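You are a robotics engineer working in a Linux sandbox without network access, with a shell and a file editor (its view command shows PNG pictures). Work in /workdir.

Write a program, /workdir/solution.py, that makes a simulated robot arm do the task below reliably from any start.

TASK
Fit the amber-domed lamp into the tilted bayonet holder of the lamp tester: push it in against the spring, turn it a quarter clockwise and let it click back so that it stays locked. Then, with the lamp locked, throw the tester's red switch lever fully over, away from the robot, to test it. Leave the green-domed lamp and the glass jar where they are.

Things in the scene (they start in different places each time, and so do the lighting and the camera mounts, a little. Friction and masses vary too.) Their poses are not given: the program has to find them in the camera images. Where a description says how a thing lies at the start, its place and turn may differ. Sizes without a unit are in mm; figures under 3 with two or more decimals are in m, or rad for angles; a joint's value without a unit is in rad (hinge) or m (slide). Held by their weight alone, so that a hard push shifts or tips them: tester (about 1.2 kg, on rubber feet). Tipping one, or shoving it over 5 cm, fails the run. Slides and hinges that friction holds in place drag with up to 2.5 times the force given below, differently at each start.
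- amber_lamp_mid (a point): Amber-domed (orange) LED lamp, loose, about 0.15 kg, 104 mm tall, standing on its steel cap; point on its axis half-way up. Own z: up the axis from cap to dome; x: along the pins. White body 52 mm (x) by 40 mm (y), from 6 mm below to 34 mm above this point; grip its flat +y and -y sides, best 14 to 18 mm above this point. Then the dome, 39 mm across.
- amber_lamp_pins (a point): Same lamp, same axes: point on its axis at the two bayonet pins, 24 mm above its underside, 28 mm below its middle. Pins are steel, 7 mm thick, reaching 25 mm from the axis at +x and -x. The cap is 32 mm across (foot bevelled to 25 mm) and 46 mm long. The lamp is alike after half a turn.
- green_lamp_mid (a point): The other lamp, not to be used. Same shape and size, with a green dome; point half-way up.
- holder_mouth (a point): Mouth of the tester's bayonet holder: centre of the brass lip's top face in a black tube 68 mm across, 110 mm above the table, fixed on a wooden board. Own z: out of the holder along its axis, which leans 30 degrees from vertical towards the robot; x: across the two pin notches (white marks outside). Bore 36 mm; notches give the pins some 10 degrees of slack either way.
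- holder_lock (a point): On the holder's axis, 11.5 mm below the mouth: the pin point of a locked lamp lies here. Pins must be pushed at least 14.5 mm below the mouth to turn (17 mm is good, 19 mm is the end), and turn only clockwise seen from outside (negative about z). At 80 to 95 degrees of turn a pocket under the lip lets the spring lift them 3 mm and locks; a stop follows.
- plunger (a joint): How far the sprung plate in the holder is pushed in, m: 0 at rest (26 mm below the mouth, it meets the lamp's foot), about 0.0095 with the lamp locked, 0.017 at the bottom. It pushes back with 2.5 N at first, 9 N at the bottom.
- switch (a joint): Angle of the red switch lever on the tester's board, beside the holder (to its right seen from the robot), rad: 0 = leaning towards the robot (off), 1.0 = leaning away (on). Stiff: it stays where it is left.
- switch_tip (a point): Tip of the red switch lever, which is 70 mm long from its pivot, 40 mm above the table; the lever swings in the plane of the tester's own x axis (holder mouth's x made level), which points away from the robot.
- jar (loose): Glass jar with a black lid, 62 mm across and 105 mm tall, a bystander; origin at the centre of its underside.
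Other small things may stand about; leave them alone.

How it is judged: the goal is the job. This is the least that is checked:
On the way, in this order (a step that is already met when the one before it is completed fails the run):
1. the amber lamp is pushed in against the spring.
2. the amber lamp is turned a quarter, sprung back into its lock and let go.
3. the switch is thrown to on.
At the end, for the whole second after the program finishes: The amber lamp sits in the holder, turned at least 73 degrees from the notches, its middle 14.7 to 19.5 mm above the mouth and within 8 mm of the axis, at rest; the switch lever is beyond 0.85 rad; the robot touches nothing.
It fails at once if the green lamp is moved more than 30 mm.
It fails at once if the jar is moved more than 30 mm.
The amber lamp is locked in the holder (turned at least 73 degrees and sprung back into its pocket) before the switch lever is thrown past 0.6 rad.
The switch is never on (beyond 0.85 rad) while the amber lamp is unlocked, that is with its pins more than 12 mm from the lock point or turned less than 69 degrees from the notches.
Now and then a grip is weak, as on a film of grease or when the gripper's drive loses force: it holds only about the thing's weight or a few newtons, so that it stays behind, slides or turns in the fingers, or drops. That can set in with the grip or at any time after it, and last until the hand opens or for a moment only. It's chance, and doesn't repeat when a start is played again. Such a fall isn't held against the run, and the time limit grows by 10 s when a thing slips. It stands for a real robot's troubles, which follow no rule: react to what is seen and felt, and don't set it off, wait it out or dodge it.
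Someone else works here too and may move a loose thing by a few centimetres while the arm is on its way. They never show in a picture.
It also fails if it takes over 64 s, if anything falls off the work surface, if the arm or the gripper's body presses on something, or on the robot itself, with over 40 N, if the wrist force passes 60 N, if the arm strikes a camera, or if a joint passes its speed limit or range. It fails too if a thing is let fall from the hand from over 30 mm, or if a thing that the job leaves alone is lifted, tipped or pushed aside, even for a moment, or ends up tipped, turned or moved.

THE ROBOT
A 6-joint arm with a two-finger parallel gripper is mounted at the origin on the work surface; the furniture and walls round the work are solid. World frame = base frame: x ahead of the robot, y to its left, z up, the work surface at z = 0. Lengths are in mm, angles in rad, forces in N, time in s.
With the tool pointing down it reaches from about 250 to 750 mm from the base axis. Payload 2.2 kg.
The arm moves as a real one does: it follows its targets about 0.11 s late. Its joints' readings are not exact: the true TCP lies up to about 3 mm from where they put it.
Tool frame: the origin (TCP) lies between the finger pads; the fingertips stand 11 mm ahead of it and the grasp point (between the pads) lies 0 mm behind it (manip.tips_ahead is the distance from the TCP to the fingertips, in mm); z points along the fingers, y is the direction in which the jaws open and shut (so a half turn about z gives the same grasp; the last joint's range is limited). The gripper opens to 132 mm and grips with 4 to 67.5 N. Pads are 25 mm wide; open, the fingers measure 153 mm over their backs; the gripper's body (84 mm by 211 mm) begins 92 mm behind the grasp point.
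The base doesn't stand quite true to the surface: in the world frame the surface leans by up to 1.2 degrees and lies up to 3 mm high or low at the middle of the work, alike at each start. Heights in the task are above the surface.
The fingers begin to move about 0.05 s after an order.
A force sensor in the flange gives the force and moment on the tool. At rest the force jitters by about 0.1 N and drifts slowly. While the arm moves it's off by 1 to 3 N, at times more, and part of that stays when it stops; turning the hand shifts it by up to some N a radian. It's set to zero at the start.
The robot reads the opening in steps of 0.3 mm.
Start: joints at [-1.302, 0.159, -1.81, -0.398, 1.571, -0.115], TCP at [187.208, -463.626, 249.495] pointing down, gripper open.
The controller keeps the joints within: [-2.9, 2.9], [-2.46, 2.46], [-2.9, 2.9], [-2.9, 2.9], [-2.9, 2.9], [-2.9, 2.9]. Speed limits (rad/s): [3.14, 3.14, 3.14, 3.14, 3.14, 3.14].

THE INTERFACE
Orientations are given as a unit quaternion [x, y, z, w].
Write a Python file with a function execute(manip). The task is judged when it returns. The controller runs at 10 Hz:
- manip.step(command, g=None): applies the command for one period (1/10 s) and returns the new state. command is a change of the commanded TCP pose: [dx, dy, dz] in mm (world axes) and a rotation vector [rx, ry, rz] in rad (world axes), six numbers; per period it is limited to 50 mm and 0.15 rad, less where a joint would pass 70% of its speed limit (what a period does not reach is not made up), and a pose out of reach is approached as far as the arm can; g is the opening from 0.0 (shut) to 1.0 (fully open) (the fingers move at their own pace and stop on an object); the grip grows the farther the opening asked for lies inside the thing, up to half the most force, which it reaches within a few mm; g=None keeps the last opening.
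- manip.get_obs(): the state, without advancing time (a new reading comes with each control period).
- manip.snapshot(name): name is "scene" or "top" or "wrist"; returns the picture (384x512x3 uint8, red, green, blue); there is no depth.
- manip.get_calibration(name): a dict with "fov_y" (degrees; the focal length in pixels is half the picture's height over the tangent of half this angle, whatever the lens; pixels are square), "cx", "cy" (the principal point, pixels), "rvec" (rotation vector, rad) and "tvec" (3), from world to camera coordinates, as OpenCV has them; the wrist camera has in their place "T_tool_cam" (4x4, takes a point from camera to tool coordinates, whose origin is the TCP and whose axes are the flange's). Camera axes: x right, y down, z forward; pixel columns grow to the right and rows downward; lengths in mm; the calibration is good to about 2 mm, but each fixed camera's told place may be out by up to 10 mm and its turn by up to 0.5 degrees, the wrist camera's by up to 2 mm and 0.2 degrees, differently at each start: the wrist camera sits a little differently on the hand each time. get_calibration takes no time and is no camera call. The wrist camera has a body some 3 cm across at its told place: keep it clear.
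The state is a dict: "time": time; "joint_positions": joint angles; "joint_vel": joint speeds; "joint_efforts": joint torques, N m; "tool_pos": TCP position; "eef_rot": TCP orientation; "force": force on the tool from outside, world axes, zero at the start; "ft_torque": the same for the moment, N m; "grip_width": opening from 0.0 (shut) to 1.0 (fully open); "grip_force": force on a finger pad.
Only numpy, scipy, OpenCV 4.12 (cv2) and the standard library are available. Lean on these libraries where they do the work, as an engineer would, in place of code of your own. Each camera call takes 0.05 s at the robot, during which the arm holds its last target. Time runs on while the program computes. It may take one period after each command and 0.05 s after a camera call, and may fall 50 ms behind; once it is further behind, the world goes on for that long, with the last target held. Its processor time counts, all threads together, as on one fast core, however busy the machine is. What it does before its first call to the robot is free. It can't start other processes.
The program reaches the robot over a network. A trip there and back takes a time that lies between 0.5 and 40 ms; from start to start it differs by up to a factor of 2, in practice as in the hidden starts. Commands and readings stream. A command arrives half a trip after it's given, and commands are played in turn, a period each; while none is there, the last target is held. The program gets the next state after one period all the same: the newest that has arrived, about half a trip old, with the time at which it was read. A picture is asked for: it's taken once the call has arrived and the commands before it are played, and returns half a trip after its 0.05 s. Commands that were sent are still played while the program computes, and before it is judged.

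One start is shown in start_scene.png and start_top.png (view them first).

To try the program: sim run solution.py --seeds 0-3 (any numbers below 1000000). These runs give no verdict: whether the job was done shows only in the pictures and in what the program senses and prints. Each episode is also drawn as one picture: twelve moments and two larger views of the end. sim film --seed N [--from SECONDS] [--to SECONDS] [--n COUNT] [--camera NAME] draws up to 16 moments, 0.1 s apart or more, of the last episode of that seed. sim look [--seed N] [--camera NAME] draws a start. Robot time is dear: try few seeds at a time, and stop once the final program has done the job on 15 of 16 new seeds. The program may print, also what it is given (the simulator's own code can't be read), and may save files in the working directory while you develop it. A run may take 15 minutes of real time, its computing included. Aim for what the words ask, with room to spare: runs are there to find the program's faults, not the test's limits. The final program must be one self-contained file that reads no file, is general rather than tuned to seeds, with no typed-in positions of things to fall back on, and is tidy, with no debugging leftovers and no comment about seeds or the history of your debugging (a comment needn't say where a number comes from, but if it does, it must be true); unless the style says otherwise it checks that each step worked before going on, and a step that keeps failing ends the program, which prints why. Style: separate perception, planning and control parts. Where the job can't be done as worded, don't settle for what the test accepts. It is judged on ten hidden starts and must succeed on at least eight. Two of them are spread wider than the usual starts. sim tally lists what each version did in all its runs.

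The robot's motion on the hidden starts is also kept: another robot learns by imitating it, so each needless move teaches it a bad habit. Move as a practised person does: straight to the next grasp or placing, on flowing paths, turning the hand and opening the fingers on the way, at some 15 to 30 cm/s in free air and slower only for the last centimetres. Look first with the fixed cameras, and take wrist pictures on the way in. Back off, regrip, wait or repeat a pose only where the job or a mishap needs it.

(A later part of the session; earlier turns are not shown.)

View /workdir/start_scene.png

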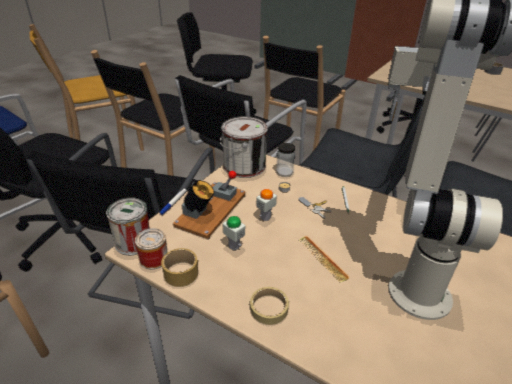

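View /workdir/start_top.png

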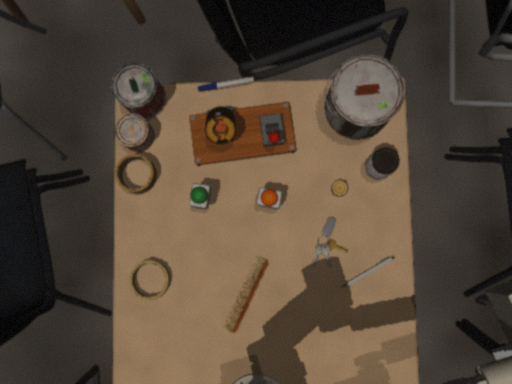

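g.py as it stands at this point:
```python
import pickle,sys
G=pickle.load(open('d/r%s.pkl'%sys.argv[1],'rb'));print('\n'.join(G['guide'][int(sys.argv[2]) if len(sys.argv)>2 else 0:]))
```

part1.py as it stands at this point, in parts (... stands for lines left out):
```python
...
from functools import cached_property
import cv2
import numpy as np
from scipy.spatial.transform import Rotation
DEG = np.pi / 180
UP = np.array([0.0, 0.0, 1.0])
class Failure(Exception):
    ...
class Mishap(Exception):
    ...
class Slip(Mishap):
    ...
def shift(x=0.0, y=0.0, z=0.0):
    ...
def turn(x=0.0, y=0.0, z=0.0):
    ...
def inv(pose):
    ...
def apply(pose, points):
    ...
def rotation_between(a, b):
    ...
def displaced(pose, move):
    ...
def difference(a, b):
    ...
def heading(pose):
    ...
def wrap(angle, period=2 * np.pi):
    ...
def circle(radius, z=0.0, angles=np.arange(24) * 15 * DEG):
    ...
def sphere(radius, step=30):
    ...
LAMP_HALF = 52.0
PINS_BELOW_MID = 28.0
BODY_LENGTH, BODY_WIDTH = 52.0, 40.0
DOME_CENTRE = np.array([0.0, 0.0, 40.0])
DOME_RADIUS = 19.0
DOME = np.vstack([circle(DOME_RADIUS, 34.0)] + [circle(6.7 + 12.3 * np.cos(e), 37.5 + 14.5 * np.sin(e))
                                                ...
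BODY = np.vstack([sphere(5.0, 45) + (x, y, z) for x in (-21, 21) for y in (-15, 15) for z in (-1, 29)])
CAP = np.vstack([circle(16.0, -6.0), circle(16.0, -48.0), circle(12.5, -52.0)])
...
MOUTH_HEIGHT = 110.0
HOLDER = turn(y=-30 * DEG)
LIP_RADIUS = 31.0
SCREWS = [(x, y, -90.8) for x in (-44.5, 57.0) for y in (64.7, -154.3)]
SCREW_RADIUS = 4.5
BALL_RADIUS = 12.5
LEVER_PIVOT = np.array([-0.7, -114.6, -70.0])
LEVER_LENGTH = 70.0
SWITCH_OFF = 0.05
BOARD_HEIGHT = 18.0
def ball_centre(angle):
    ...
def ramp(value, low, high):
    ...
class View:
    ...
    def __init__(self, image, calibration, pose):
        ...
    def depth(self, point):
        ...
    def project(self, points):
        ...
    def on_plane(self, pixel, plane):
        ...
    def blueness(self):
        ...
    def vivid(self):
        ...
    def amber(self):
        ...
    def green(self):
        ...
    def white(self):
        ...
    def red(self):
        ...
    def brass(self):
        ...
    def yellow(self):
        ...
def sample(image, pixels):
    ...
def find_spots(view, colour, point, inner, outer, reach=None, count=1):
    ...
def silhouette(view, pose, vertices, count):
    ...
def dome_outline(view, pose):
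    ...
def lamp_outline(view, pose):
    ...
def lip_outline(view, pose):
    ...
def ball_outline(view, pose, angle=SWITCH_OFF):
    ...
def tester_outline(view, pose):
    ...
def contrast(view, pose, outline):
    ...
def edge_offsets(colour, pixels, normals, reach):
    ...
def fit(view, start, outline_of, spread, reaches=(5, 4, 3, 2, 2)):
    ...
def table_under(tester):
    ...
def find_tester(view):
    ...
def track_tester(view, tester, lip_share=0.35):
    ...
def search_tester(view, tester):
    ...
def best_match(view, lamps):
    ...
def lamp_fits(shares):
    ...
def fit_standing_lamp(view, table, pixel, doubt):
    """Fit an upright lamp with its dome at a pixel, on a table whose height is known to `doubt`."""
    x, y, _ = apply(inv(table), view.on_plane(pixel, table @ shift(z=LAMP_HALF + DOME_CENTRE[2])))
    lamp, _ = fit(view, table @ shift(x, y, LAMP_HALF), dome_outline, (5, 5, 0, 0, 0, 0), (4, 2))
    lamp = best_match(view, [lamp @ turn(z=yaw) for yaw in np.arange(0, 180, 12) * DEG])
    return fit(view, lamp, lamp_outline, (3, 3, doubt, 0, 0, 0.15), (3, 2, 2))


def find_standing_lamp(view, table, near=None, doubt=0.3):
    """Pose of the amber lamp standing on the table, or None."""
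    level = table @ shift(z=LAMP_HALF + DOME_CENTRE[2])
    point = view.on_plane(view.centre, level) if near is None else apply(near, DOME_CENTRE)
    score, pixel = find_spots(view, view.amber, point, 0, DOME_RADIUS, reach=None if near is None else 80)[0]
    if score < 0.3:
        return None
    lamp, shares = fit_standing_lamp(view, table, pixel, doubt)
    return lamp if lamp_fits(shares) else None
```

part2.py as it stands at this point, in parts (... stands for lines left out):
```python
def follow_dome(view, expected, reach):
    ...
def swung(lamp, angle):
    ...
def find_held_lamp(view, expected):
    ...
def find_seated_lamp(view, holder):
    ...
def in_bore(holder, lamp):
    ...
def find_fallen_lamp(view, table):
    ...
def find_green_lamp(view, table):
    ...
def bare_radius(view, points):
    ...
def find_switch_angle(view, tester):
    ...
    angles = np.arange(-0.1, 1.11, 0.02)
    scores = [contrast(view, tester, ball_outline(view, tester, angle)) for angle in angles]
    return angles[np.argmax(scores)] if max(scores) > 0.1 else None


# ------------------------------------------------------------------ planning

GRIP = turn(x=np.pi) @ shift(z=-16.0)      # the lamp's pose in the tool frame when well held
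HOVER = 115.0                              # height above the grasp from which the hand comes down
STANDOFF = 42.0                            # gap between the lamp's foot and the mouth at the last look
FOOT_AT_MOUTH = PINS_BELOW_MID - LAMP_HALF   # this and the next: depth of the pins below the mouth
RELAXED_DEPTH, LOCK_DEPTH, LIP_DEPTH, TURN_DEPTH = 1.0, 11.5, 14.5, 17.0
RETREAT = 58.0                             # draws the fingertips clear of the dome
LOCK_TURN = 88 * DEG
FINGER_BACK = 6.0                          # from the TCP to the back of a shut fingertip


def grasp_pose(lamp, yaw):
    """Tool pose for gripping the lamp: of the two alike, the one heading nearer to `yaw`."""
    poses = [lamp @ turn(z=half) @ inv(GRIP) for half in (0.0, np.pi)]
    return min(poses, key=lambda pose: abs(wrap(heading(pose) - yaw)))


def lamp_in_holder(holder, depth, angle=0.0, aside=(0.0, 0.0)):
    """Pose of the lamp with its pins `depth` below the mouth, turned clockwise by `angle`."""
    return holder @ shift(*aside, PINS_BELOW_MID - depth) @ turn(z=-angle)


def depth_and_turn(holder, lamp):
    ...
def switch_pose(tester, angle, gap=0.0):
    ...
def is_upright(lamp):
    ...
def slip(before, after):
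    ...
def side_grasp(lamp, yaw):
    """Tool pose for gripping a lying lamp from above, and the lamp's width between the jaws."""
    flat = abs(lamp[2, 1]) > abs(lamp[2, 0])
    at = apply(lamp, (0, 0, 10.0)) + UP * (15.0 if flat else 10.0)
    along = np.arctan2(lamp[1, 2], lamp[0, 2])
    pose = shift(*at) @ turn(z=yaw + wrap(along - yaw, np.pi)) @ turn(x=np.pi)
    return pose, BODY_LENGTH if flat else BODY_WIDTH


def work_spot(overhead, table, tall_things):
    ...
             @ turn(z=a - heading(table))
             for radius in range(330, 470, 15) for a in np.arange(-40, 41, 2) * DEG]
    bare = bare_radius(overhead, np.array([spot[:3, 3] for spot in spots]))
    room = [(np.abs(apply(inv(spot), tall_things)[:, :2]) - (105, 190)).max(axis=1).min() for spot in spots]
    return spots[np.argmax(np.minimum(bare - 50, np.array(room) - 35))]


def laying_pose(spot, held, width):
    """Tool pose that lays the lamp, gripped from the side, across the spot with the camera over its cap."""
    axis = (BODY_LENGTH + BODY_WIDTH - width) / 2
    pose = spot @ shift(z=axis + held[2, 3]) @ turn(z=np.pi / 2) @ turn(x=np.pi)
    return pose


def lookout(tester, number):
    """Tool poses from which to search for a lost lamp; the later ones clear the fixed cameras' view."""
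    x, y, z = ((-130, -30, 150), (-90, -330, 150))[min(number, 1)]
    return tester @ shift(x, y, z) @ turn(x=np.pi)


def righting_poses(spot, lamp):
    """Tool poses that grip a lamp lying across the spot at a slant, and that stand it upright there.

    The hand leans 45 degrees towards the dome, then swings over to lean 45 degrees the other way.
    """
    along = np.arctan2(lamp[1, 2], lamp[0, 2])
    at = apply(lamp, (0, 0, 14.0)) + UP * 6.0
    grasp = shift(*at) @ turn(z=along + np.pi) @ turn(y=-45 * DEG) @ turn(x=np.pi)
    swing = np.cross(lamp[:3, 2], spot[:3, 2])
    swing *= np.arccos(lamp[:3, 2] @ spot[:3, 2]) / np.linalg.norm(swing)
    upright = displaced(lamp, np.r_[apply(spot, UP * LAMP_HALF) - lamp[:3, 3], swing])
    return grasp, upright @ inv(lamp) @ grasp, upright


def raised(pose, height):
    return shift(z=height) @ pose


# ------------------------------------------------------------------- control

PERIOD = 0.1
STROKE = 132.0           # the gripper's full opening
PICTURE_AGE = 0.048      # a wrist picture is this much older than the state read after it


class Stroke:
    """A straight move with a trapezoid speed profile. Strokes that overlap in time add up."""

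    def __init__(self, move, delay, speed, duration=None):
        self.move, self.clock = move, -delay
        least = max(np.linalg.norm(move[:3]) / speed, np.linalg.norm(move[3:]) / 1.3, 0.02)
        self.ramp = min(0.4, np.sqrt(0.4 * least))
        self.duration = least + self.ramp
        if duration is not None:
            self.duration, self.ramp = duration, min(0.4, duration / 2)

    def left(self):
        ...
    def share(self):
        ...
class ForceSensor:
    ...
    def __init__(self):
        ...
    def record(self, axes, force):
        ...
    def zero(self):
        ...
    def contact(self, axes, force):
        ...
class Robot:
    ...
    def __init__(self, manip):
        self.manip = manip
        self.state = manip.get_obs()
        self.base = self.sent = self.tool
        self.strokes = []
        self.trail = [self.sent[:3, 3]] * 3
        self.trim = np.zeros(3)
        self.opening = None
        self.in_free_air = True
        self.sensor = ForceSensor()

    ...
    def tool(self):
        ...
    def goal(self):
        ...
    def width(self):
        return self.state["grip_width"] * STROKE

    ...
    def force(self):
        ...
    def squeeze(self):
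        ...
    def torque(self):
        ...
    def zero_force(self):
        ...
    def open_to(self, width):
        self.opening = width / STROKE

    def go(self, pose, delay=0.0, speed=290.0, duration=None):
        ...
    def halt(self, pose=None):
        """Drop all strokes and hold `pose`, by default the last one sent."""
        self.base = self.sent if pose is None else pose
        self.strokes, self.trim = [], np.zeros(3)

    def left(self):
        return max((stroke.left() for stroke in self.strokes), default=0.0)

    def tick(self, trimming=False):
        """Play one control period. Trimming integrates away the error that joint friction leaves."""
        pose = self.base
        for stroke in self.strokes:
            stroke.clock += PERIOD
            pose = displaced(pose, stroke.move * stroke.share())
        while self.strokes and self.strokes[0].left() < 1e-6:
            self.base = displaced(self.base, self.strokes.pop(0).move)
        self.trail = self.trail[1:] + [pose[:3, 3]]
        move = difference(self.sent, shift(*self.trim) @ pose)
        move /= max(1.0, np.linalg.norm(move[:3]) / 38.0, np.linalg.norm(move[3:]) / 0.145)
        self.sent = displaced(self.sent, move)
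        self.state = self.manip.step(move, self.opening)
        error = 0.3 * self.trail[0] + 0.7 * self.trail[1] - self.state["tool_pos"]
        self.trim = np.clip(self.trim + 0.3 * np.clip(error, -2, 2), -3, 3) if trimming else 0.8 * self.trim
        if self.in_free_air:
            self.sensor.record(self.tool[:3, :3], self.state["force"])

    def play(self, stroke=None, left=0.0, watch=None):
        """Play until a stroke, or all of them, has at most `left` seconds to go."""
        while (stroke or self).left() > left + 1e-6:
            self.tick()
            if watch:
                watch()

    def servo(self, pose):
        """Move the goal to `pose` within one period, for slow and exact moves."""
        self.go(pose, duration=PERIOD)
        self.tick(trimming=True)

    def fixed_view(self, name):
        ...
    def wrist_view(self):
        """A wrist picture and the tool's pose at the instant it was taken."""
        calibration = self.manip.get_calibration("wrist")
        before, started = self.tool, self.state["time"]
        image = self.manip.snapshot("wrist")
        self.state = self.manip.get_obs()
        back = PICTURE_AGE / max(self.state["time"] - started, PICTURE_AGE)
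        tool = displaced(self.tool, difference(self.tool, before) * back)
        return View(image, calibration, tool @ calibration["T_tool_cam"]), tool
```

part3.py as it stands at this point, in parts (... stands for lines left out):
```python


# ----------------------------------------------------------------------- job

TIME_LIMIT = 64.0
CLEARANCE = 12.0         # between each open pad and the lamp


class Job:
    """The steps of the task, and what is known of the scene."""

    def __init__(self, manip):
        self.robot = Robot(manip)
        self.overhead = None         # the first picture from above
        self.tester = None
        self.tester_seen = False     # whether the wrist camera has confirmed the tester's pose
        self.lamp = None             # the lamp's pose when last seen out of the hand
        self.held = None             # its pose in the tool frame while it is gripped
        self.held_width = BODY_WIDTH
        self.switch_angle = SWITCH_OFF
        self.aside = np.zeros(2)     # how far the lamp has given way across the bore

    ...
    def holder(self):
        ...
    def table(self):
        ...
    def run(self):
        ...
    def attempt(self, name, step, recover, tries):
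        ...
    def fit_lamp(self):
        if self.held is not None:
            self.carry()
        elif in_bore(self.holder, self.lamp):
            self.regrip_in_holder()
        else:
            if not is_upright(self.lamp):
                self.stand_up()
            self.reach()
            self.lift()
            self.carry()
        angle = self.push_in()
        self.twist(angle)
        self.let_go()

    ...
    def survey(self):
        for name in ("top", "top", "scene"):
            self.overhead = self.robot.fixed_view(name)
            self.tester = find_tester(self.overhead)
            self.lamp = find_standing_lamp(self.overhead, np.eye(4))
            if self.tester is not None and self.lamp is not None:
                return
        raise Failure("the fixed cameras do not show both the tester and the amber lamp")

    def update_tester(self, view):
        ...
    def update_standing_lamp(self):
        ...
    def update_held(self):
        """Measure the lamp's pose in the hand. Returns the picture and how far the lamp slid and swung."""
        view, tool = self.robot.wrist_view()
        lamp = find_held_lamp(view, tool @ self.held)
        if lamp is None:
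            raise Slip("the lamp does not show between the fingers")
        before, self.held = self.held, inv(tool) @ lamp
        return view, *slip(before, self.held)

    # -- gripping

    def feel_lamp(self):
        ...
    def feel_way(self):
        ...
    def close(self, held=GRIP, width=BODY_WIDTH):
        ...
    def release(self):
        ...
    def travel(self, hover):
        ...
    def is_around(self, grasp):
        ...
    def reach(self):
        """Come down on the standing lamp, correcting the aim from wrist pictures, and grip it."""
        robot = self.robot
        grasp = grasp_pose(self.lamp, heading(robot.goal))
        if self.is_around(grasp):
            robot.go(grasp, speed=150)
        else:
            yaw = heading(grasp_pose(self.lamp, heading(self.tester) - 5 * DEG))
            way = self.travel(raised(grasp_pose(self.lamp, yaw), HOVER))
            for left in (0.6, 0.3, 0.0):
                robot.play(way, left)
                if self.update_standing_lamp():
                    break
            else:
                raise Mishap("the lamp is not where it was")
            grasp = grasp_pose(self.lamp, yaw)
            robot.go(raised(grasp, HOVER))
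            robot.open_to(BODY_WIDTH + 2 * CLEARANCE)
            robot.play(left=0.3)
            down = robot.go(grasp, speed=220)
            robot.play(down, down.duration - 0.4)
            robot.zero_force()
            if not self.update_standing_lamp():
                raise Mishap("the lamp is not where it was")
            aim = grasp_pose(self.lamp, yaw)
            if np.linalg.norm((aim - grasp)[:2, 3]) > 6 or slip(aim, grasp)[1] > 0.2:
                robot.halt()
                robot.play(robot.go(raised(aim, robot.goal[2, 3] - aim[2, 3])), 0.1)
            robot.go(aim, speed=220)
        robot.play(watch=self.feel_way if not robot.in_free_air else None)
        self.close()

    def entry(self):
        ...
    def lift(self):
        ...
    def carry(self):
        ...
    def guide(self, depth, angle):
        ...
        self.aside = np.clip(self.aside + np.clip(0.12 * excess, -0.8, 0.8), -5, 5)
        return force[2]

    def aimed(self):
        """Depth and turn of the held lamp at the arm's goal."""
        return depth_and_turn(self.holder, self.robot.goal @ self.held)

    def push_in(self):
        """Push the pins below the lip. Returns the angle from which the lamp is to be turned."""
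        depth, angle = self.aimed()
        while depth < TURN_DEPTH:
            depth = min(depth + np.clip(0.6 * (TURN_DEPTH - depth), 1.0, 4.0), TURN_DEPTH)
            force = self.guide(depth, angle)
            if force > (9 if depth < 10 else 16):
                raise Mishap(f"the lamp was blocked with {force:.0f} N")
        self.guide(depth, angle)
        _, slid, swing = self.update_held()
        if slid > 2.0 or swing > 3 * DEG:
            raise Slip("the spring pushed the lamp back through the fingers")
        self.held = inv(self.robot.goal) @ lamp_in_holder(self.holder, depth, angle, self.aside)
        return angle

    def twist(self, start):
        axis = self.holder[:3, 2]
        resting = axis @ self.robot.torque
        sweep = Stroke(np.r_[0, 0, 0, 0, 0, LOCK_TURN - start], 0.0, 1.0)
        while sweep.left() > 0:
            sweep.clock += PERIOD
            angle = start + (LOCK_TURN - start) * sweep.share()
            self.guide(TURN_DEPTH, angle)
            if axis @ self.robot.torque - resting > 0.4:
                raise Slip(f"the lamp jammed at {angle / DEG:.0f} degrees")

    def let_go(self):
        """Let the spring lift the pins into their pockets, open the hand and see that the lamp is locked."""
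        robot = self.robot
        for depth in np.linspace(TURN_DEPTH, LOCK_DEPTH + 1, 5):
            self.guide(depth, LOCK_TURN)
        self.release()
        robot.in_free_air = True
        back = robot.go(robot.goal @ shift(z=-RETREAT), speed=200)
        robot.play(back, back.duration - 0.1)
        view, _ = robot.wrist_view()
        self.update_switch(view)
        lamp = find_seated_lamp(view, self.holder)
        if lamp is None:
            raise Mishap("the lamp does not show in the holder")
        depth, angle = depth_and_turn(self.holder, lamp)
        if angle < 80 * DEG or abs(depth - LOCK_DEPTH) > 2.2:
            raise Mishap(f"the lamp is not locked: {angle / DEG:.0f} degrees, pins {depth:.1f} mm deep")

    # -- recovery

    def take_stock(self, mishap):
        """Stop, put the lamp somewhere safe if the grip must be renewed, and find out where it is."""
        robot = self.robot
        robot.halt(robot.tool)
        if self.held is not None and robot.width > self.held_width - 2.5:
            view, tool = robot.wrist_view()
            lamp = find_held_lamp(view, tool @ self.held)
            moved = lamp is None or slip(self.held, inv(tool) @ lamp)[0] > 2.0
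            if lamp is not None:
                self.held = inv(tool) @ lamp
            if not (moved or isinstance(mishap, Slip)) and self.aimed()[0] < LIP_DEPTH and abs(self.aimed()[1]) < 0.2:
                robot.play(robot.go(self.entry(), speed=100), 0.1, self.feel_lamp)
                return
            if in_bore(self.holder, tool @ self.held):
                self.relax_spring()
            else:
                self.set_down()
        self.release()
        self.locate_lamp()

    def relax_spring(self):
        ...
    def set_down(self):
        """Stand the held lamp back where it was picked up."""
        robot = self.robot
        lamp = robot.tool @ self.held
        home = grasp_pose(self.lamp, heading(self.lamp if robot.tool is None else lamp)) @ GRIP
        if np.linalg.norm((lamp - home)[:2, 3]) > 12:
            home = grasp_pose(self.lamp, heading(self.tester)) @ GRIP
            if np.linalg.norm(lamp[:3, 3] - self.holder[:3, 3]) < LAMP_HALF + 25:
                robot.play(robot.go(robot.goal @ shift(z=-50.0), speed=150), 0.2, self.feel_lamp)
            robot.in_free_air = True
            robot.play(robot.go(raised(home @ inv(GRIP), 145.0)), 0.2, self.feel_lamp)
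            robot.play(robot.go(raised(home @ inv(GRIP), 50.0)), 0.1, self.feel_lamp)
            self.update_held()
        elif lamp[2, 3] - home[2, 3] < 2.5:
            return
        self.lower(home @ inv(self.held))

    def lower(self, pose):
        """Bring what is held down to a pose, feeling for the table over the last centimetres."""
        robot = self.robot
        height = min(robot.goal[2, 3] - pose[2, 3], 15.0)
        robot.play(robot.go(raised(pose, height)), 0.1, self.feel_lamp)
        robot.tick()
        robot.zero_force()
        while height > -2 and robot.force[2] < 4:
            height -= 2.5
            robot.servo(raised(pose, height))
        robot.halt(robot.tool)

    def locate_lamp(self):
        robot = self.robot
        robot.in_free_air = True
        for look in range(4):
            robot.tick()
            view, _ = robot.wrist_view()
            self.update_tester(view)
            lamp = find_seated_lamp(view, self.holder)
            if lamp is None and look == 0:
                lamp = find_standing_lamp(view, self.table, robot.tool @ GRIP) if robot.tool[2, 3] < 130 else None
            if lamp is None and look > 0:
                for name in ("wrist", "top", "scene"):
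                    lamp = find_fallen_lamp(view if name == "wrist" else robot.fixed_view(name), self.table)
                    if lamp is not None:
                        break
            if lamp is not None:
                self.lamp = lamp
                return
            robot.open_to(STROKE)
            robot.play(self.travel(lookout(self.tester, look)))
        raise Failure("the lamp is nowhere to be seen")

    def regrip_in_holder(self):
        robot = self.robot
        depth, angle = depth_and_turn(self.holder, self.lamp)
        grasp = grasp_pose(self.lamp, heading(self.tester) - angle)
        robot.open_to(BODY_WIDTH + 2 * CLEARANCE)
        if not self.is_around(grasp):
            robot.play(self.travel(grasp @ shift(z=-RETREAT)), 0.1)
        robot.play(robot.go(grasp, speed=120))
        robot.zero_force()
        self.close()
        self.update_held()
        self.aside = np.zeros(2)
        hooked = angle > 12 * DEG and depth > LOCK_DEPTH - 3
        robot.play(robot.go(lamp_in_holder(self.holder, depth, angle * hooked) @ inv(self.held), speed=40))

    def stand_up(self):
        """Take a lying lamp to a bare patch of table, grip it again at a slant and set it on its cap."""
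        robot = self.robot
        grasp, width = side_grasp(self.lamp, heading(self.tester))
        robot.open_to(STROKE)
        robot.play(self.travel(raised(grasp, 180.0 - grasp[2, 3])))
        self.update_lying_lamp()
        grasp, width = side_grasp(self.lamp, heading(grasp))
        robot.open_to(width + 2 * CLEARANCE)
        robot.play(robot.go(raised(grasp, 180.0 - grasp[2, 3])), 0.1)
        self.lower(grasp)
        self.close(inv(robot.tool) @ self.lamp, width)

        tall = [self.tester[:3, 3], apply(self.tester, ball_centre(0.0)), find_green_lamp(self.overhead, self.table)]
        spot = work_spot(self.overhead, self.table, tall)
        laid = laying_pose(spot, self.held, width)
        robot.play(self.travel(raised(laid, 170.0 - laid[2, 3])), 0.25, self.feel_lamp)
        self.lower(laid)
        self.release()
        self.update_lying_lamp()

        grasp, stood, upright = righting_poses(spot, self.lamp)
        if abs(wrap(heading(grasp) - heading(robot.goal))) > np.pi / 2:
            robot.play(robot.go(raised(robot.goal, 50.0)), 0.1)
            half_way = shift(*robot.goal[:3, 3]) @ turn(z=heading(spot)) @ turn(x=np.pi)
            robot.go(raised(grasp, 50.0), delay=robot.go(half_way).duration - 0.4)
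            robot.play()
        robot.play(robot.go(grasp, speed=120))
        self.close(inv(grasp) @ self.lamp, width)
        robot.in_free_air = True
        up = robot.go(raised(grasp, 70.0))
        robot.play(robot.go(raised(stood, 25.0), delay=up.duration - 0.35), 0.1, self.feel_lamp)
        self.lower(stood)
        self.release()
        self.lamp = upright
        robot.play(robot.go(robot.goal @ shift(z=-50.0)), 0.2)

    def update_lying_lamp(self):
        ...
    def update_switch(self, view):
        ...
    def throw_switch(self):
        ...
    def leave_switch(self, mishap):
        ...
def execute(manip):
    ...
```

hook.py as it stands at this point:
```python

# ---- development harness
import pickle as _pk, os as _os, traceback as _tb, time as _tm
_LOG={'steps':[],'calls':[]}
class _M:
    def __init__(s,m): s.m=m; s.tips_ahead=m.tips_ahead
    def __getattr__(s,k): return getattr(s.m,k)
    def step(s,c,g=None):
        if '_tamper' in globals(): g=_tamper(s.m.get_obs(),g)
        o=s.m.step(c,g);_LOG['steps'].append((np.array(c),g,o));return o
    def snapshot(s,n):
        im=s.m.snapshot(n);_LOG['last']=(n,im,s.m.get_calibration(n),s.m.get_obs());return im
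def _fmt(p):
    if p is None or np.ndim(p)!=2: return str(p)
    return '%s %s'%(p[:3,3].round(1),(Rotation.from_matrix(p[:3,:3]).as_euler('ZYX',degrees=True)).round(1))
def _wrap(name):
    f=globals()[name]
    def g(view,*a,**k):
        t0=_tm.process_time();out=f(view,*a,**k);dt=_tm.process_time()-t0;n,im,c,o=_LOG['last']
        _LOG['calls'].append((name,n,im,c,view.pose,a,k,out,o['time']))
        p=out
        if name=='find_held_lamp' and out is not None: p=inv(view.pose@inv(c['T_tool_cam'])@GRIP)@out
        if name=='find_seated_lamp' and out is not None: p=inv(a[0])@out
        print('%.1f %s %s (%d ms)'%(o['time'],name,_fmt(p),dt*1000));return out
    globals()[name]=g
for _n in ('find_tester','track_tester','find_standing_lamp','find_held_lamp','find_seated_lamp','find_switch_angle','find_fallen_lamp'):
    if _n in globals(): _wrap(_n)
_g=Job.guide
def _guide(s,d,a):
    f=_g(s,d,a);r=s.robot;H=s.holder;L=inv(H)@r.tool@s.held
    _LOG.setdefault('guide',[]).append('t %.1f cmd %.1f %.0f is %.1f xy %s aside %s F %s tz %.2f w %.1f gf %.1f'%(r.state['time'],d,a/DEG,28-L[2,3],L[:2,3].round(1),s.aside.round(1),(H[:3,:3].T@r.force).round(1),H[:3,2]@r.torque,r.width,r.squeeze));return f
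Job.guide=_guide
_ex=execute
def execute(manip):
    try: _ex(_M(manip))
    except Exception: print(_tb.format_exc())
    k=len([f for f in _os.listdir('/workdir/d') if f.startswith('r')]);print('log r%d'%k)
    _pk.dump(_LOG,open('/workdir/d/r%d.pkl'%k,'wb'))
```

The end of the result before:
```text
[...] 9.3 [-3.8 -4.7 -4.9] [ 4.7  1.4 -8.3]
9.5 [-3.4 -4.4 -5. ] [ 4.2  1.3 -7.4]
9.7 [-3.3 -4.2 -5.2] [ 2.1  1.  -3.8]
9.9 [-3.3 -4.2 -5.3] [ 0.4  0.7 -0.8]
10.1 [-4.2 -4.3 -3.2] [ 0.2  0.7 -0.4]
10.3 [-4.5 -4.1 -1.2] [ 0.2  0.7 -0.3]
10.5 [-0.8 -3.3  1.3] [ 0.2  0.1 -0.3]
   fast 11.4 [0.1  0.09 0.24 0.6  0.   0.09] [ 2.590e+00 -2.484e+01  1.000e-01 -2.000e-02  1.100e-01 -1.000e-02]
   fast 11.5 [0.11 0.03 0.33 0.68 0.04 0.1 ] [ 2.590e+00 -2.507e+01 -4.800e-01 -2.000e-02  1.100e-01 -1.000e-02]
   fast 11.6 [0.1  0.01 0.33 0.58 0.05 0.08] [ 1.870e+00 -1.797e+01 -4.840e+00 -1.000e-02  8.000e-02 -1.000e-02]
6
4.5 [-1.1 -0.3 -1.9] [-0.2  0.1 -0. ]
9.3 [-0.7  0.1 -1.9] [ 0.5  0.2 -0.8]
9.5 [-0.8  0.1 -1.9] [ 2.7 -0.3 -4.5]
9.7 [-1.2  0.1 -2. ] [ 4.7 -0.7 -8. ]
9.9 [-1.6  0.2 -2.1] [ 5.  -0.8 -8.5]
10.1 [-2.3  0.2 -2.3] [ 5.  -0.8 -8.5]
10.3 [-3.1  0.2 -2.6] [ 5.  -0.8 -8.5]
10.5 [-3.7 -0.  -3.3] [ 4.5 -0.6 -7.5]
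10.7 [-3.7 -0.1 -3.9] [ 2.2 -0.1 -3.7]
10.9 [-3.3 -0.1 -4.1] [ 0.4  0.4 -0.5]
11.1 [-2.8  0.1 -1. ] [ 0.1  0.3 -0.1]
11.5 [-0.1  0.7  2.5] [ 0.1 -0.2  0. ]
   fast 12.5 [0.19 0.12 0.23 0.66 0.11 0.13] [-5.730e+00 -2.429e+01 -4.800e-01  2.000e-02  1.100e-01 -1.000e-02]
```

```bash
cd /workdir; cat part1.py part2.py > probe2.py; cat >> probe2.py <<'E'
def execute(m):
    r=Robot(m);r.play(r.go(shift(540,60,230)@HOLDER@turn(x=np.pi)))
    for i in range(4):r.tick()
    p=r.sent[:3,3].copy();ax=HOLDER[:3,2]
    def run(name,d,w,n):
        nonlocal p
        out=[]
        for i in range(n):
            o=m.step(np.r_[d,ax*w]);p=p+d;out.append(p-o['tool_pos'])
        print(name,'err',*[str(e.round(1)) for e in out[2::3]])
    for k in (1,2):
        e=np.eye(3)[k]
        run('+%d'%k,.4*e,0,15);run('-%d'%k,-.4*e,0,18)
    run('+0',np.array([.4,0,0]),0,15);run('-0',np.array([-.4,0,0]),0,18)
    run('rot +y',np.array([0,.4,0]),-.12,12);run('rest',np.zeros(3),0,9)
    run('rot 0',np.zeros(3),.12,12);run('rest',np.zeros(3),0,9)
E
sim run probe2.py --seeds 1-1; python3 g.py 5 | head -32
```

```text
seed 1: ran (18.41 s)
  peaks (forces smoothed over 0.04 s; joint_speed as a share of its limit): {'wrist_N': 1.13, 'joint_speed': 0.38}
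  printed:
    +1 err [-0.1  1.  -0.9] [-0.1  0.9 -1. ] [-0.2  0.9 -1. ] [-0.2  0.9 -1.1] [-0.3  0.9 -1.2]
    -1 err [-0.3 -0.6 -1.2] [-0.3 -2.  -1.2] [-0.6 -1.  -1.2] [-0.9 -0.1 -1.2] [-1.  -0.  -1.2] [-0.2 -0.   0. ]
    +2 err [-0.1  0.5 -0.2] [0.7 0.5 0.5] [1.2 0.5 1.2] [ 0.1  0.5 -0.1] [-0.1  0.5 -0.4]
    -2 err [-0.1  0.5 -2. ] [-0.7  0.5 -4.4] [-1.4  0.5 -3.4] [-0.3  0.5 -1.7] [-0.2  0.5 -1.5] [-0.1  0.5 -1.4]
    +0 err [ 1.   0.5 -0.1] [1.8 0.5 0.6] [ 0.2  0.5 -1.5] [ 0.3  0.4 -1. ] [ 0.3  0.5 -0.9]
    -0 err [-1.2  0.5 -0.9] [-2.   0.4 -0.5] [-0.5  0.5  0.8] [-0.6  0.5 -0.7] [-0.6  0.5 -0.9] [-0.6  0.5 -0.9]
    rot +y err [-0.2  1.7 -0.9] [-0.2  3.1 -0.9] [-0.2  4.8 -0.9] [ 0.   4.7 -0.9]
    rest err [ 0.3  3.4 -0.8] [ 0.6  0.8 -0.3] [ 0.   0.4 -1. ]
    rot 0 err [-0.   0.4 -1. ] [-0.   0.4 -1. ] [-0.   0.4 -1. ] [-0.   0.4 -1. ]
    rest err [-0.   0.2 -1. ] [-0.5 -0.1 -2. ] [-0.6 -0.2 -2.3]
seed 1 drawn, picture: /workdir/pics/film_10_1.png
1 run
t 6.8 cmd -25.0 -0 is -29.6 xy [-0.  -0.4] aside [0. 0.] F [-0.   0.1 -0.1] tz 0.14 w 39.8 gf 33.7
t 6.9 cmd -21.0 -0 is -26.8 xy [ 0.6 -0.7] aside [0. 0.] F [ 0.  -0.4  0.1] tz 0.13 w 39.8 gf 33.7
t 7.0 cmd -17.0 -0 is -22.6 xy [ 0.6 -1. ] aside [0. 0.] F [ 0.7  0.  -0.1] tz 0.13 w 39.8 gf 33.7
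t 7.1 cmd -13.0 -0 is -18.4 xy [ 0.4 -1.2] aside [0. 0.] F [-0.1  0.1  0.1] tz 0.14 w 39.8 gf 33.7
t 7.2 cmd -9.0 -0 is -14.2 xy [ 0.2 -1.3] aside [0. 0.] F [-0.5  0.8  0.3] tz 0.13 w 39.8 gf 33.7
t 7.3 cmd -5.0 -0 is -10.1 xy [ 0.1 -1.4] aside [0. 0.] F [-0.1  0.4  0.5] tz 0.13 w 39.8 gf 33.6
t 7.4 cmd -1.0 -0 is -6.1 xy [ 0.1 -1.4] aside [0. 0.] F [-0.3  0.4  0.6] tz 0.13 w 39.8 gf 33.7
t 7.5 cmd 3.0 -0 is -2.1 xy [ 0.1 -1. ] aside [0. 0.] F [ 0.3 -0.1  0.7] tz 0.14 w 39.8 gf 33.7
t 7.6 cmd 7.0 -0 is 1.8 xy [0.1 0. ] aside [0. 0.] F [-0.1 -0.1 -0. ] tz 0.12 w 39.8 gf 33.7
t 7.7 cmd 11.0 -0 is 5.4 xy [0.5 0.8] aside [0. 0.] F [-0.3 -1.   3.5] tz 0.14 w 39.8 gf 33.7
t 7.8 cmd 14.6 -0 is 9.2 xy [0.8 1.2] aside [0. 0.] F [-0.1 -1.3  5.9] tz 0.15 w 39.8 gf 33.7
t 7.9 cmd 16.0 -0 is 12.7 xy [0.8 1.3] aside [0. 0.] F [ 0.3 -0.8  5.8] tz 0.13 w 39.8 gf 33.7
t 8.0 cmd 17.0 -0 is 14.9 xy [0.7 1.3] aside [0. 0.] F [ 1.8 -0.5  7.8] tz 0.13 w 39.8 gf 33.7
t 8.1 cmd 17.0 -0 is 16.0 xy [0.7 1.2] aside [0. 0.] F [ 1.5 -0.   8.1] tz 0.14 w 39.8 gf 33.7
t 8.3 cmd 17.0 1 is 16.5 xy [0.7 1.2] aside [0. 0.] F [1.2 0.2 7.9] tz 0.16 w 39.8 gf 33.7
t 8.4 cmd 17.0 4 is 16.7 xy [0.6 1.3] aside [0. 0.] F [ 0.3 -0.3  9.1] tz 0.13 w 39.8 gf 33.7
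t 8.5 cmd 17.0 8 is 16.9 xy [0.6 1.4] aside [0. 0.] F [-0.2 -0.3  7.9] tz 0.13 w 39.8 gf 33.7
t 8.6 cmd 17.0 15 is 16.9 xy [0.8 1.7] aside [0. 0.] F [-0.6 -0.3  7.7] tz 0.15 w 39.8 gf 33.7
t 8.7 cmd 17.0 22 is 16.8 xy [1.2 2.1] aside [0. 0.] F [-1.1  0.1  8. ] tz 0.12 w 39.8 gf 33.7
t 8.8 cmd 17.0 30 is 16.7 xy [1.8 2.4] aside [0. 0.] F [ 0.2 -0.7  7.4] tz 0.13 w 39.8 gf 33.7
t 8.9 cmd 17.0 37 is 16.7 xy [2.4 2.2] aside [0. 0.] F [-2.  -1.5  8.4] tz 0.09 w 39.8 gf 33.7
t 9.0 cmd 17.0 45 is 16.5 xy [2.8 1.9] aside [0. 0.] F [-0.7 -1.   7.5] tz 0.07 w 39.8 gf 33.7
t 9.1 cmd 17.0 52 is 16.2 xy [2.7 1.6] aside [0. 0.] F [ 0.6 -0.4  7.4] tz 0.05 w 39.8 gf 33.7
t 9.2 cmd 17.0 60 is 16.1 xy [2.3 1.5] aside [0. 0.] F [ 0.4 -0.3  7.4] tz 0.03 w 39.8 gf 33.7
t 9.3 cmd 17.0 67 is 15.9 xy [1.9 1.6] aside [0. 0.] F [0.2 0.4 6.7] tz -0.00 w 39.8 gf 33.7
t 9.4 cmd 17.0 74 is 15.8 xy [1.6 1.6] aside [0. 0.] F [ 0.4 -1.4  7.5] tz -0.00 w 39.8 gf 33.7
t 9.5 cmd 17.0 81 is 15.6 xy [1.5 1.5] aside [0. 0.] F [ 0.6 -0.6  6.8] tz -0.02 w 39.8 gf 33.7
t 9.6 cmd 17.0 85 is 15.4 xy [1.6 1.3] aside [0. 0.] F [ 1.5 -1.2  7.5] tz -0.04 w 39.8 gf 33.7
t 9.7 cmd 17.0 87 is 15.3 xy [1.7 1.2] aside [0. 0.] F [ 1.5 -2.2  6.7] tz -0.06 w 39.8 gf 33.7
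t 9.8 cmd 17.0 88 is 15.2 xy [1.7 1.1] aside [0. 0.] F [ 1.2 -1.7  8. ] tz -0.06 w 39.8 gf 33.7
t 9.9 cmd 17.0 88 is 15.2 xy [1.8 1.1] aside [0. 0.] F [ 0.6 -2.2  7. ] tz -0.06 w 39.8 gf 33.7
t 10.0 cmd 15.9 88 is 15.2 xy [1.8 1.1] aside [0. 0.] F [ 0.6 -2.   6.9] tz -0.06 w 39.8 gf 33.7
```

```bash
cd /workdir; python3 - <<'E'
def rep(s,a,b):
    assert s.count(a)==1,(a,s.count(a));return s.replace(a,b)
def cut(s,a,b,new):
    i=s.index(a);j=s.index(b,i);return s[:i]+new+s[j:]
s=open('part1.py').read()
s=cut(s,"def find_standing_lamp","    lamp, shares = fit_standing_lamp(view, table, pixel, doubt)",'''def spot_standing_lamp(view):
    """Rough pose of the amber lamp in an overhead picture, or None."""
    middle = view.on_plane(view.centre, shift(z=LAMP_HALF + DOME_CENTRE[2]))
    score, pixel = find_spots(view, view.amber, middle, 0, DOME_RADIUS)[0]
    return fit_standing_lamp(view, np.eye(4), pixel, 0.0)[0] if score > 0.4 else None


def find_standing_lamp(view, table, near, doubt=1.0):
    """Pose of the amber lamp standing within some centimetres of the pose `near`, or None."""
    score, pixel = find_spots(view, view.amber, apply(near, DOME_CENTRE), 0, DOME_RADIUS, reach=80)[0]
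    if score < 0.3:
        return None
''')
open('part1.py','w').write(s)

s=open('part2.py').read()
s=rep(s,'''        self.trail = [self.sent[:3, 3]] * 3
        self.trim = np.zeros(3)
''','''        self.camera_error = np.zeros(3)      # true minus told place of the wrist camera, in tool axes
''')
s=rep(s,'''    def tick(self, trimming=False):
        """Play one control period. Trimming integrates away the error that joint friction leaves."""''','''    def tick(self):
        """Play one control period."""''')
s=rep(s,'''        self.trail = self.trail[1:] + [pose[:3, 3]]
        move = difference(self.sent, shift(*self.trim) @ pose)
''','''        move = difference(self.sent, pose)
''')
s=cut(s,"        error = 0.3 * self.trail","        if self.in_free_air","")
s=rep(s,"self.tick(trimming=True)","self.tick()")
s=rep(s,"self.strokes, self.trim = [], np.zeros(3)","self.strokes = []")
s=rep(s,'tool @ calibration["T_tool_cam"]','tool @ shift(*self.camera_error) @ calibration["T_tool_cam"]')
s=rep(s,"least = max(np.linalg.norm(move[:3]) / speed, np.linalg.norm(move[3:]) / 1.3, 0.02)","least = max(np.linalg.norm(move[:3]) / speed, np.linalg.norm(move[3:]) / TURN_RATE,\n                    np.linalg.norm(move[3:5]) / TILT_RATE, 0.02)")
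s=rep(s,"STROKE = 132.0           # the gripper's full opening","FULL_OPENING = 132.0\nTURN_RATE, TILT_RATE = 1.3, 0.85     # rad/s; these keep the wrist joints under the controller's cap")
s=rep(s,'["grip_width"] * STROKE','["grip_width"] * FULL_OPENING');s=rep(s,"width / STROKE","width / FULL_OPENING")
s=rep(s,"RELAXED_DEPTH, LOCK_DEPTH, LIP_DEPTH, TURN_DEPTH = 1.0, 11.5, 14.5, 17.0","RELAXED_DEPTH, LOCK_DEPTH, LIP_DEPTH, TURN_DEPTH, END_DEPTH = 1.0, 11.5, 14.5, 17.5, 19.0")
s=cut(s,"def laying_pose","def lookout",'''def laying_pose(spot, held, width, yaw):
    """Tool pose, heading near `yaw`, that lays a lamp gripped from above across the spot."""
    height = (BODY_LENGTH + BODY_WIDTH - width) / 2 + held[2, 3]
    return nearer_way_round(spot @ shift(z=height) @ turn(z=np.pi / 2) @ turn(x=np.pi), yaw)


''')
s=cut(s,"def grasp_pose","def lamp_in_holder",'''def nearer_way_round(tool, yaw):
    """Of a tool pose and its half turn, which grip alike, the one heading nearer to `yaw`."""
    return min(tool, tool @ turn(z=np.pi), key=lambda pose: abs(wrap(heading(pose) - yaw)))


def grasp_pose(lamp, yaw):
    return nearer_way_round(lamp @ inv(GRIP), yaw)


''')
s=rep(s,'''    pose = shift(*at) @ turn(z=yaw + wrap(along - yaw, np.pi)) @ turn(x=np.pi)
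''','''    pose = nearer_way_round(shift(*at) @ turn(z=along) @ turn(x=np.pi), yaw)
''')
s=rep(s,"def righting_poses(spot, lamp):","def righting_poses(spot, lamp, yaw):")
s=rep(s,"grasp = shift(*at) @ turn(z=along + np.pi) @ turn(y=-45 * DEG) @ turn(x=np.pi)","grasp = nearer_way_round(shift(*at) @ turn(z=along) @ turn(y=45 * DEG) @ turn(x=np.pi), yaw)")
s=rep(s,"turn(x=np.pi) @ shift(z=-16.0)","turn(x=np.pi) @ shift(z=-15.0)")
open('part2.py','w').write(s)

s=open('part3.py').read()
s=rep(s,"TIME_LIMIT = 64.0\n","")
s=s.replace("open_to(STROKE)","open_to(FULL_OPENING)")
s=rep(s,'''        self.aside = np.zeros(2)     # how''','''        self.depth_error = 0.0       # seen minus felt depth of the lamp in the holder
        self.aside = np.zeros(2)     # how''')
s=cut(s,"        for name in (\"top\", \"top\"","            if self.tester is not None and",'''        for _ in range(3):
            self.overhead = self.robot.fixed_view("top")
            self.tester, self.lamp = find_tester(self.overhead), spot_standing_lamp(self.overhead)
''')
s=rep(s,"the fixed cameras do not show","the top camera does not show")
s=rep(s,'''        angle = self.push_in()
        self.twist(angle)
''','''        self.twist(self.push_in())
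''')
s=rep(s,'''        before, self.held = self.held, inv(tool) @ lamp
''','''        before, self.held = self.held, inv(tool) @ lamp
        # The pads centre the lamp, so any offset seen along the jaws is the camera's.
        self.robot.camera_error[1] -= self.held[1, 3]
        self.held[1, 3] = 0.0
''')
s=rep(s,'''        if self.is_around(grasp):
            robot.go(grasp, speed=150)''','''        if self.is_around(grasp):
            robot.open_to(BODY_WIDTH + 2 * CLEARANCE)
            robot.go(grasp, speed=150)''')
s=cut(s,"    def push_in","    # -- recovery",'''    def push_in(self):
        """Push against the spring until the end is felt. Returns the angle from which to turn the lamp."""
        depth, angle = self.aimed()
        while depth < END_DEPTH + 7:
            depth += np.clip(0.6 * (END_DEPTH - depth), 1.5, 4.5)
            force = self.guide(depth, angle)
            reached = depth_and_turn(self.holder, self.robot.tool @ self.held)[0]
            if force > (12.5 if reached > 5 else 9):
                break
        if reached < LIP_DEPTH:
            raise Mishap(f"the lamp was blocked with its pins {reached:.0f} mm deep")
        self.robot.servo(lamp_in_holder(self.holder, reached, angle, self.aside) @ inv(self.held))
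        held = self.held
        _, slid, swing = self.update_held()
        if slid > 2.5 or swing > 3 * DEG or force < 12.5:
            raise Slip("the spring pushed the lamp back through the fingers")
        self.held, self.depth_error = held, reached - END_DEPTH
        return angle

    def twist(self, start):
        axis = self.holder[:3, 2]
        resting = axis @ self.robot.torque
        sweep = Stroke(np.r_[0, 0, 0, 0, 0, LOCK_TURN - start], 0.0, 1.0)
        while sweep.clock < sweep.duration + PERIOD / 2:
            sweep.clock += PERIOD
            angle = start + (LOCK_TURN - start) * sweep.share()
            self.guide(TURN_DEPTH + self.depth_error, angle)
            if axis @ self.robot.torque - resting > 0.4:
                raise Slip(f"the lamp jammed at {angle / DEG:.0f} degrees")

    def let_go(self):
        """Open the hand so that the spring lifts the pins into their pockets, and see that they did."""
        robot = self.robot
        self.release()
        robot.in_free_air = True
        back = robot.go(robot.goal @ shift(z=-RETREAT), speed=200)
        robot.play(back, back.duration - 0.1)
        view, _ = robot.wrist_view()
        lamp = find_seated_lamp(view, self.holder)
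        if lamp is None:
            raise Mishap("the lamp does not show in the holder")
        depth, angle = depth_and_turn(self.holder, lamp)
        depth -= self.depth_error
        if angle < 80 * DEG or not LOCK_DEPTH - 4 < depth < LIP_DEPTH - 1:
            raise Mishap(f"the lamp is not locked: {angle / DEG:.0f} degrees, pins {depth:.1f} mm deep")
        self.update_switch(view)

''')
s=rep(s,'''        robot.halt(robot.tool)
        if self.held is not None''','''        robot.halt(robot.tool)
        robot.tick()
        if self.held is not None''')
s=cut(s,"        home = grasp_pose(self.lamp, heading(self.lamp if","    def lower(",'''        home = grasp_pose(self.lamp, heading(robot.tool)) @ GRIP
        if not is_upright(home):
            raise Failure("the lamp is askew in the fingers and has no place to stand")
        if np.linalg.norm((lamp - home)[:2, 3]) > 12:
            robot.in_free_air = True
            if np.linalg.norm(lamp[:3, 3] - self.holder[:3, 3]) < LAMP_HALF + 20:
                robot.play(robot.go(robot.goal @ shift(z=-40.0), speed=150), 0.2, self.feel_lamp)
            robot.play(robot.go(raised(home @ inv(GRIP), 155.0)), 0.25, self.feel_lamp)
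            robot.play(robot.go(raised(home @ inv(GRIP), 60.0)), 0.1, self.feel_lamp)
            self.update_held()
        elif lamp[2, 3] - home[2, 3] < 2.5:
            return
        self.lower(home @ inv(self.held))

''')
s=rep(s,'''            robot.open_to(FULL_OPENING)
            robot.play(self.travel(lookout(self.tester, look)))''','''            robot.play(self.travel(lookout(self.tester, look)), 0.4)
            robot.open_to(FULL_OPENING)
            robot.play()''')
s=rep(s,'''        robot.open_to(FULL_OPENING)
        robot.play(self.travel(raised(grasp, 180.0''','''        robot.play(self.travel(raised(grasp, 180.0''')
s=rep(s,"laying_pose(spot, self.held, width)","laying_pose(spot, self.held, width, heading(robot.goal))")
s=rep(s,"170.0 - laid[2, 3])), 0.25","185.0 - laid[2, 3])), 0.25")
s=cut(s,"        grasp, stood, upright = righting","        robot.play(robot.go(grasp, speed=120))\n        self.close(inv","        grasp, stood, upright = righting_poses(spot, self.lamp, heading(robot.goal))\n")
open('part3.py','w').write(s)
s=open('hook.py').read()
s=rep(s,"_ex=execute","""_lg=Job.let_go
def _letgo(s):
    print('depth_error %.1f'%s.depth_error, _LOG['guide'][-1]);_lg(s)
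Job.let_go=_letgo
_ex=execute""")
open('hook.py','w').write(s)
E
cat > run.sh <<'E'
cat part1.py part2.py part3.py > solution.py; cat solution.py hook.py $2 > dev.py; sim run dev.py --seeds $1 > last.txt; grep -v "find_tester\|track_tester\|drawn\|printed:" last.txt
E
bash run.sh 4-11
```

```text
seed 4: ran (15.03 s, 0.05 s of it while the program computed)
  peaks (forces smoothed over 0.04 s; joint_speed as a share of its limit): {'wrist_N': 18.49, 'joint_speed': 0.5}
    2.1 find_standing_lamp [494.2  41.1  51.2] [141.9   0.8   1. ] (15 ms)
    2.9 find_standing_lamp [493.8  38.6  51.1] [142.2   0.8   1. ] (15 ms)
    4.2 find_held_lamp [ 0.1  0.2 -2.3] [ 0.1 -0.4 -0. ] (24 ms)
    5.7 find_held_lamp [-0.1  0.2 -2.3] [ 0.  -0.3 -0. ] (23 ms)
    8.1 find_held_lamp [-0.1  0.2 -2.1] [-0.  -0.2 -0. ] (23 ms)
    depth_error 0.7 t 9.8 cmd 18.2 88 is 19.4 xy [2.8 0.8] aside [-0.1  0. ] F [-0.6  0.2  9. ] tz 0.01 w 39.8 gf 33.7
    10.1 find_seated_lamp [ 1.3  0.8 16.7] [-87.3   0.   -0. ] (19 ms)
    10.1 find_switch_angle 0.16000000000000006 (15 ms)
    13.7 find_switch_angle 1.0000000000000002 (15 ms)
    The lamp is locked and the switch is on.
    log r8
seed 5: ran (15.22 s)
  peaks (forces smoothed over 0.04 s; joint_speed as a share of its limit): {'wrist_N': 14.8, 'joint_speed': 0.54}
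    1.8 find_standing_lamp [466.    4.6  49.4] [57.4  0.   0. ] (11 ms)
    2.6 find_standing_lamp [464.7   4.3  52.5] [57.4  0.9 -0.6] (15 ms)
    3.9 find_held_lamp [ 0.5 -0.4 -2.4] [-0.   0.2  0. ] (31 ms)
    5.7 find_held_lamp [ 0.4 -0.4 -2.3] [-0.1  0.4  0. ] (28 ms)
    8.1 find_held_lamp [ 0.3 -0.5 -2.5] [-0.   0.3  0. ] (23 ms)
    depth_error 0.8 t 9.8 cmd 18.3 88 is 20.2 xy [ 0.3 -2.9] aside [0. 0.] F [ 1.  -0.7  9.3] tz 0.06 w 39.8 gf 33.7
    10.1 find_seated_lamp [-1.  -2.6 15.8] [-87.6  -0.4   0.6] (19 ms)
    10.1 find_switch_angle 0.08000000000000004 (19 ms)
    13.9 find_switch_angle 1.0000000000000002 (22 ms)
    The lamp is locked and the switch is on.
    log r7
seed 6: ran (15.1 s)
  peaks (forces smoothed over 0.04 s; joint_speed as a share of its limit): {'wrist_N': 16.39, 'joint_speed': 0.53}
    1.9 find_standing_lamp [520.  -53.1  54.1] [26.8  0.   0. ] (15 ms)
    2.6 find_standing_lamp [519.9 -54.2  55.8] [26.6  0.6 -1. ] (15 ms)
    3.9 find_held_lamp [ 0.1 -0.5 -1.7] [ 0.1 -0.2  0. ] (23 ms)
    5.4 find_held_lamp [ 0.  -0.4 -6.7] [0.1 0.4 0. ] (24 ms)
    7.8 find_held_lamp [-0.1 -0.4 -6.6] [ 0.1  0.6 -0. ] (24 ms)
    depth_error 0.8 t 9.5 cmd 18.3 88 is 19.7 xy [ 1.4 -1.6] aside [0.  0.2] F [2.2 3.3 8. ] tz -0.03 w 39.8 gf 33.8
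    9.9 find_seated_lamp [-0.  -1.3 16.5] [-87.6  -0.2   0.7] (19 ms)
    9.9 find_switch_angle 0.04000000000000001 (19 ms)
    13.8 find_switch_angle 1.0000000000000002 (15 ms)
    The lamp is locked and the switch is on.
    log r9
seed 7: ran (15.67 s, 0.1 s of it while the program computed)
  peaks (forces smoothed over 0.04 s; joint_speed as a share of its limit): {'wrist_N': 21.17, 'joint_speed': 0.57}
    2.5 find_standing_lamp [550.6 153.2  51.5] [31.4  0.8 -1. ] (15 ms)
    3.3 find_standing_lamp [550.5 153.1  51.6] [31.1  0.8 -1. ] (15 ms)
    4.6 find_held_lamp [ 0.2  0.7 -2.2] [ 0.1  0.1 -0. ] (23 ms)
    6.2 find_held_lamp [ 0.4  0.7 -1.9] [ 0.  0. -0.] (23 ms)
    8.5 find_held_lamp [ 0.3  0.6 -2. ] [ 0.1  0.2 -0. ] (23 ms)
    depth_error 1.2 t 10.2 cmd 18.7 88 is 19.7 xy [ 1.8 -0.9] aside [-0.3  0. ] F [-0.2  0.5  7.9] tz -0.02 w 39.8 gf 33.8
    10.6 find_seated_lamp [ 0.3 -0.7 15.3] [-87.6   0.2   0.7] (19 ms)
    10.6 find_switch_angle 0.12000000000000002 (19 ms)
    14.4 find_switch_angle 1.02 (19 ms)
    The lamp is locked and the switch is on.
    log r10
seed 8: ran (14.88 s, 0.05 s of it while the program computed)
  peaks (forces smoothed over 0.04 s; joint_speed as a share of its limit): {'wrist_N': 18.87, 'joint_speed': 0.54}; upsets: ['amber_lamp was moved 16 mm at 1.9 s']
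    1.7 find_standing_lamp [428.7 -51.8  52.2] [154.2   0.    0. ] (18 ms)
    2.5 find_standing_lamp [436.7 -43.7  53.7] [154.9   0.6   1.1] (15 ms)
    4.0 find_held_lamp [-1.4  0.8 -1.2] [-0.  0. -0.] (22 ms)
    5.4 find_held_lamp [-1.5  0.9 -1.2] [-0.  0. -0.] (23 ms)
    7.8 find_held_lamp [-1.4  0.8 -1.1] [-0.1  0.1 -0. ] (23 ms)
    depth_error 0.6 t 9.5 cmd 18.1 88 is 18.8 xy [4.1 0.5] aside [-0.1  0. ] F [-1.4  1.   8.8] tz 0.08 w 39.8 gf 33.7
    9.9 find_seated_lamp [ 2.2  0.4 16.2] [-87.2  -0.3  -0.3] (19 ms)
    9.9 find_switch_angle 0.10000000000000003 (19 ms)
    13.6 find_switch_angle 1.0000000000000002 (19 ms)
    The lamp is locked and the switch is on.
    log r13
seed 9: ran (15.85 s, 0.1 s of it while the program computed)
  peaks (forces smoothed over 0.04 s; joint_speed as a share of its limit): {'wrist_N': 18.39, 'joint_speed': 0.54}; upsets: ['amber_lamp was moved 22 mm at 2.5 s']
    2.2 find_standing_lamp [515.7  78.3  49.6] [41.7  0.   0. ] (18 ms)
    3.1 find_standing_lamp [497.1  67.9  52. ] [41.8  0.7 -1. ] (15 ms)
    4.7 find_held_lamp [-0.8 -0.8 -1.9] [-0. -0.  0.] (23 ms)
    6.2 find_held_lamp [-1.  -0.7 -2.3] [0.  0.2 0. ] (19 ms)
    8.7 find_held_lamp [-1.8 -0.7 -0.1] [0.  0.2 0. ] (26 ms)
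    depth_error 2.4 t 10.4 cmd 19.9 88 is 21.2 xy [ 2.8 -0.5] aside [-0.2  0. ] F [-1.5 -0.5  8. ] tz -0.00 w 39.8 gf 33.8
    10.8 find_seated_lamp [ 1.8  0.3 17. ] [-87.6  -0.2   0.1] (19 ms)
    10.8 find_switch_angle 0.12000000000000002 (19 ms)
    14.5 find_switch_angle 1.02 (19 ms)
    The lamp is locked and the switch is on.
    log r14
seed 10: ran (15.6 s, 0.1 s of it while the program computed)
  peaks (forces smoothed over 0.04 s; joint_speed as a share of its limit): {'wrist_N': 19.32, 'joint_speed': 0.53}
    2.4 find_standing_lamp [519.9 111.   51.5] [ 9.   0.3 -1.1] (15 ms)
    3.2 find_standing_lamp [519.9 111.   51.4] [ 8.4  0.3 -1.1] (16 ms)
    4.5 find_held_lamp [-0.7  1.5 -2.7] [-0.1 -0.2 -0. ] (23 ms)
    6.1 find_held_lamp [-0.9  1.5 -2.6] [-0.1 -0.  -0. ] (19 ms)
    8.5 find_held_lamp [-0.7  1.5 -2.5] [-0.1 -0.1 -0. ] (22 ms)
    depth_error 1.1 t 10.2 cmd 18.6 88 is 19.4 xy [3.8 0.9] aside [-0.3  0. ] F [-0.6  0.3  8.5] tz -0.05 w 39.8 gf 33.7
    10.6 find_seated_lamp [ 2.4  1.  15.9] [-87.2  -0.1   0.2] (19 ms)
    10.6 find_switch_angle 0.12000000000000002 (15 ms)
    14.3 find_switch_angle 1.0000000000000002 (19 ms)
    The lamp is locked and the switch is on.
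    log r11
seed 11: ran (15.03 s, 0.1 s of it while the program computed)
  peaks (forces smoothed over 0.04 s; joint_speed as a share of its limit): {'wrist_N': 16.07, 'joint_speed': 0.52}
    1.7 find_standing_lamp [438.6 -34.9  50.4] [93.3  0.   0. ] (11 ms)
    2.5 find_standing_lamp [436.1 -39.7  50.2] [97.1  1.2  0.1] (11 ms)
    3.8 find_held_lamp [-1.1 -0.6  0.9] [0.  0.1 0. ] (19 ms)
    5.7 find_held_lamp [-1.2 -0.6  0.6] [0.1 0.  0. ] (22 ms)
    8.0 find_held_lamp [-1.2 -0.7  0.8] [0.1 0.1 0. ] (23 ms)
    depth_error -0.1 t 9.7 cmd 17.4 88 is 18.3 xy [3.7 1. ] aside [-0.  0.] F [-1.3  0.1  8.4] tz -0.03 w 39.8 gf 33.7
    10.1 find_seated_lamp [ 2.2  0.8 18.1] [-87.1   0.2  -0.5] (18 ms)
    10.1 find_switch_angle 0.10000000000000003 (19 ms)
    13.7 find_switch_angle 1.0000000000000002 (16 ms)
    The lamp is locked and the switch is on.
    log r12
8 run
```

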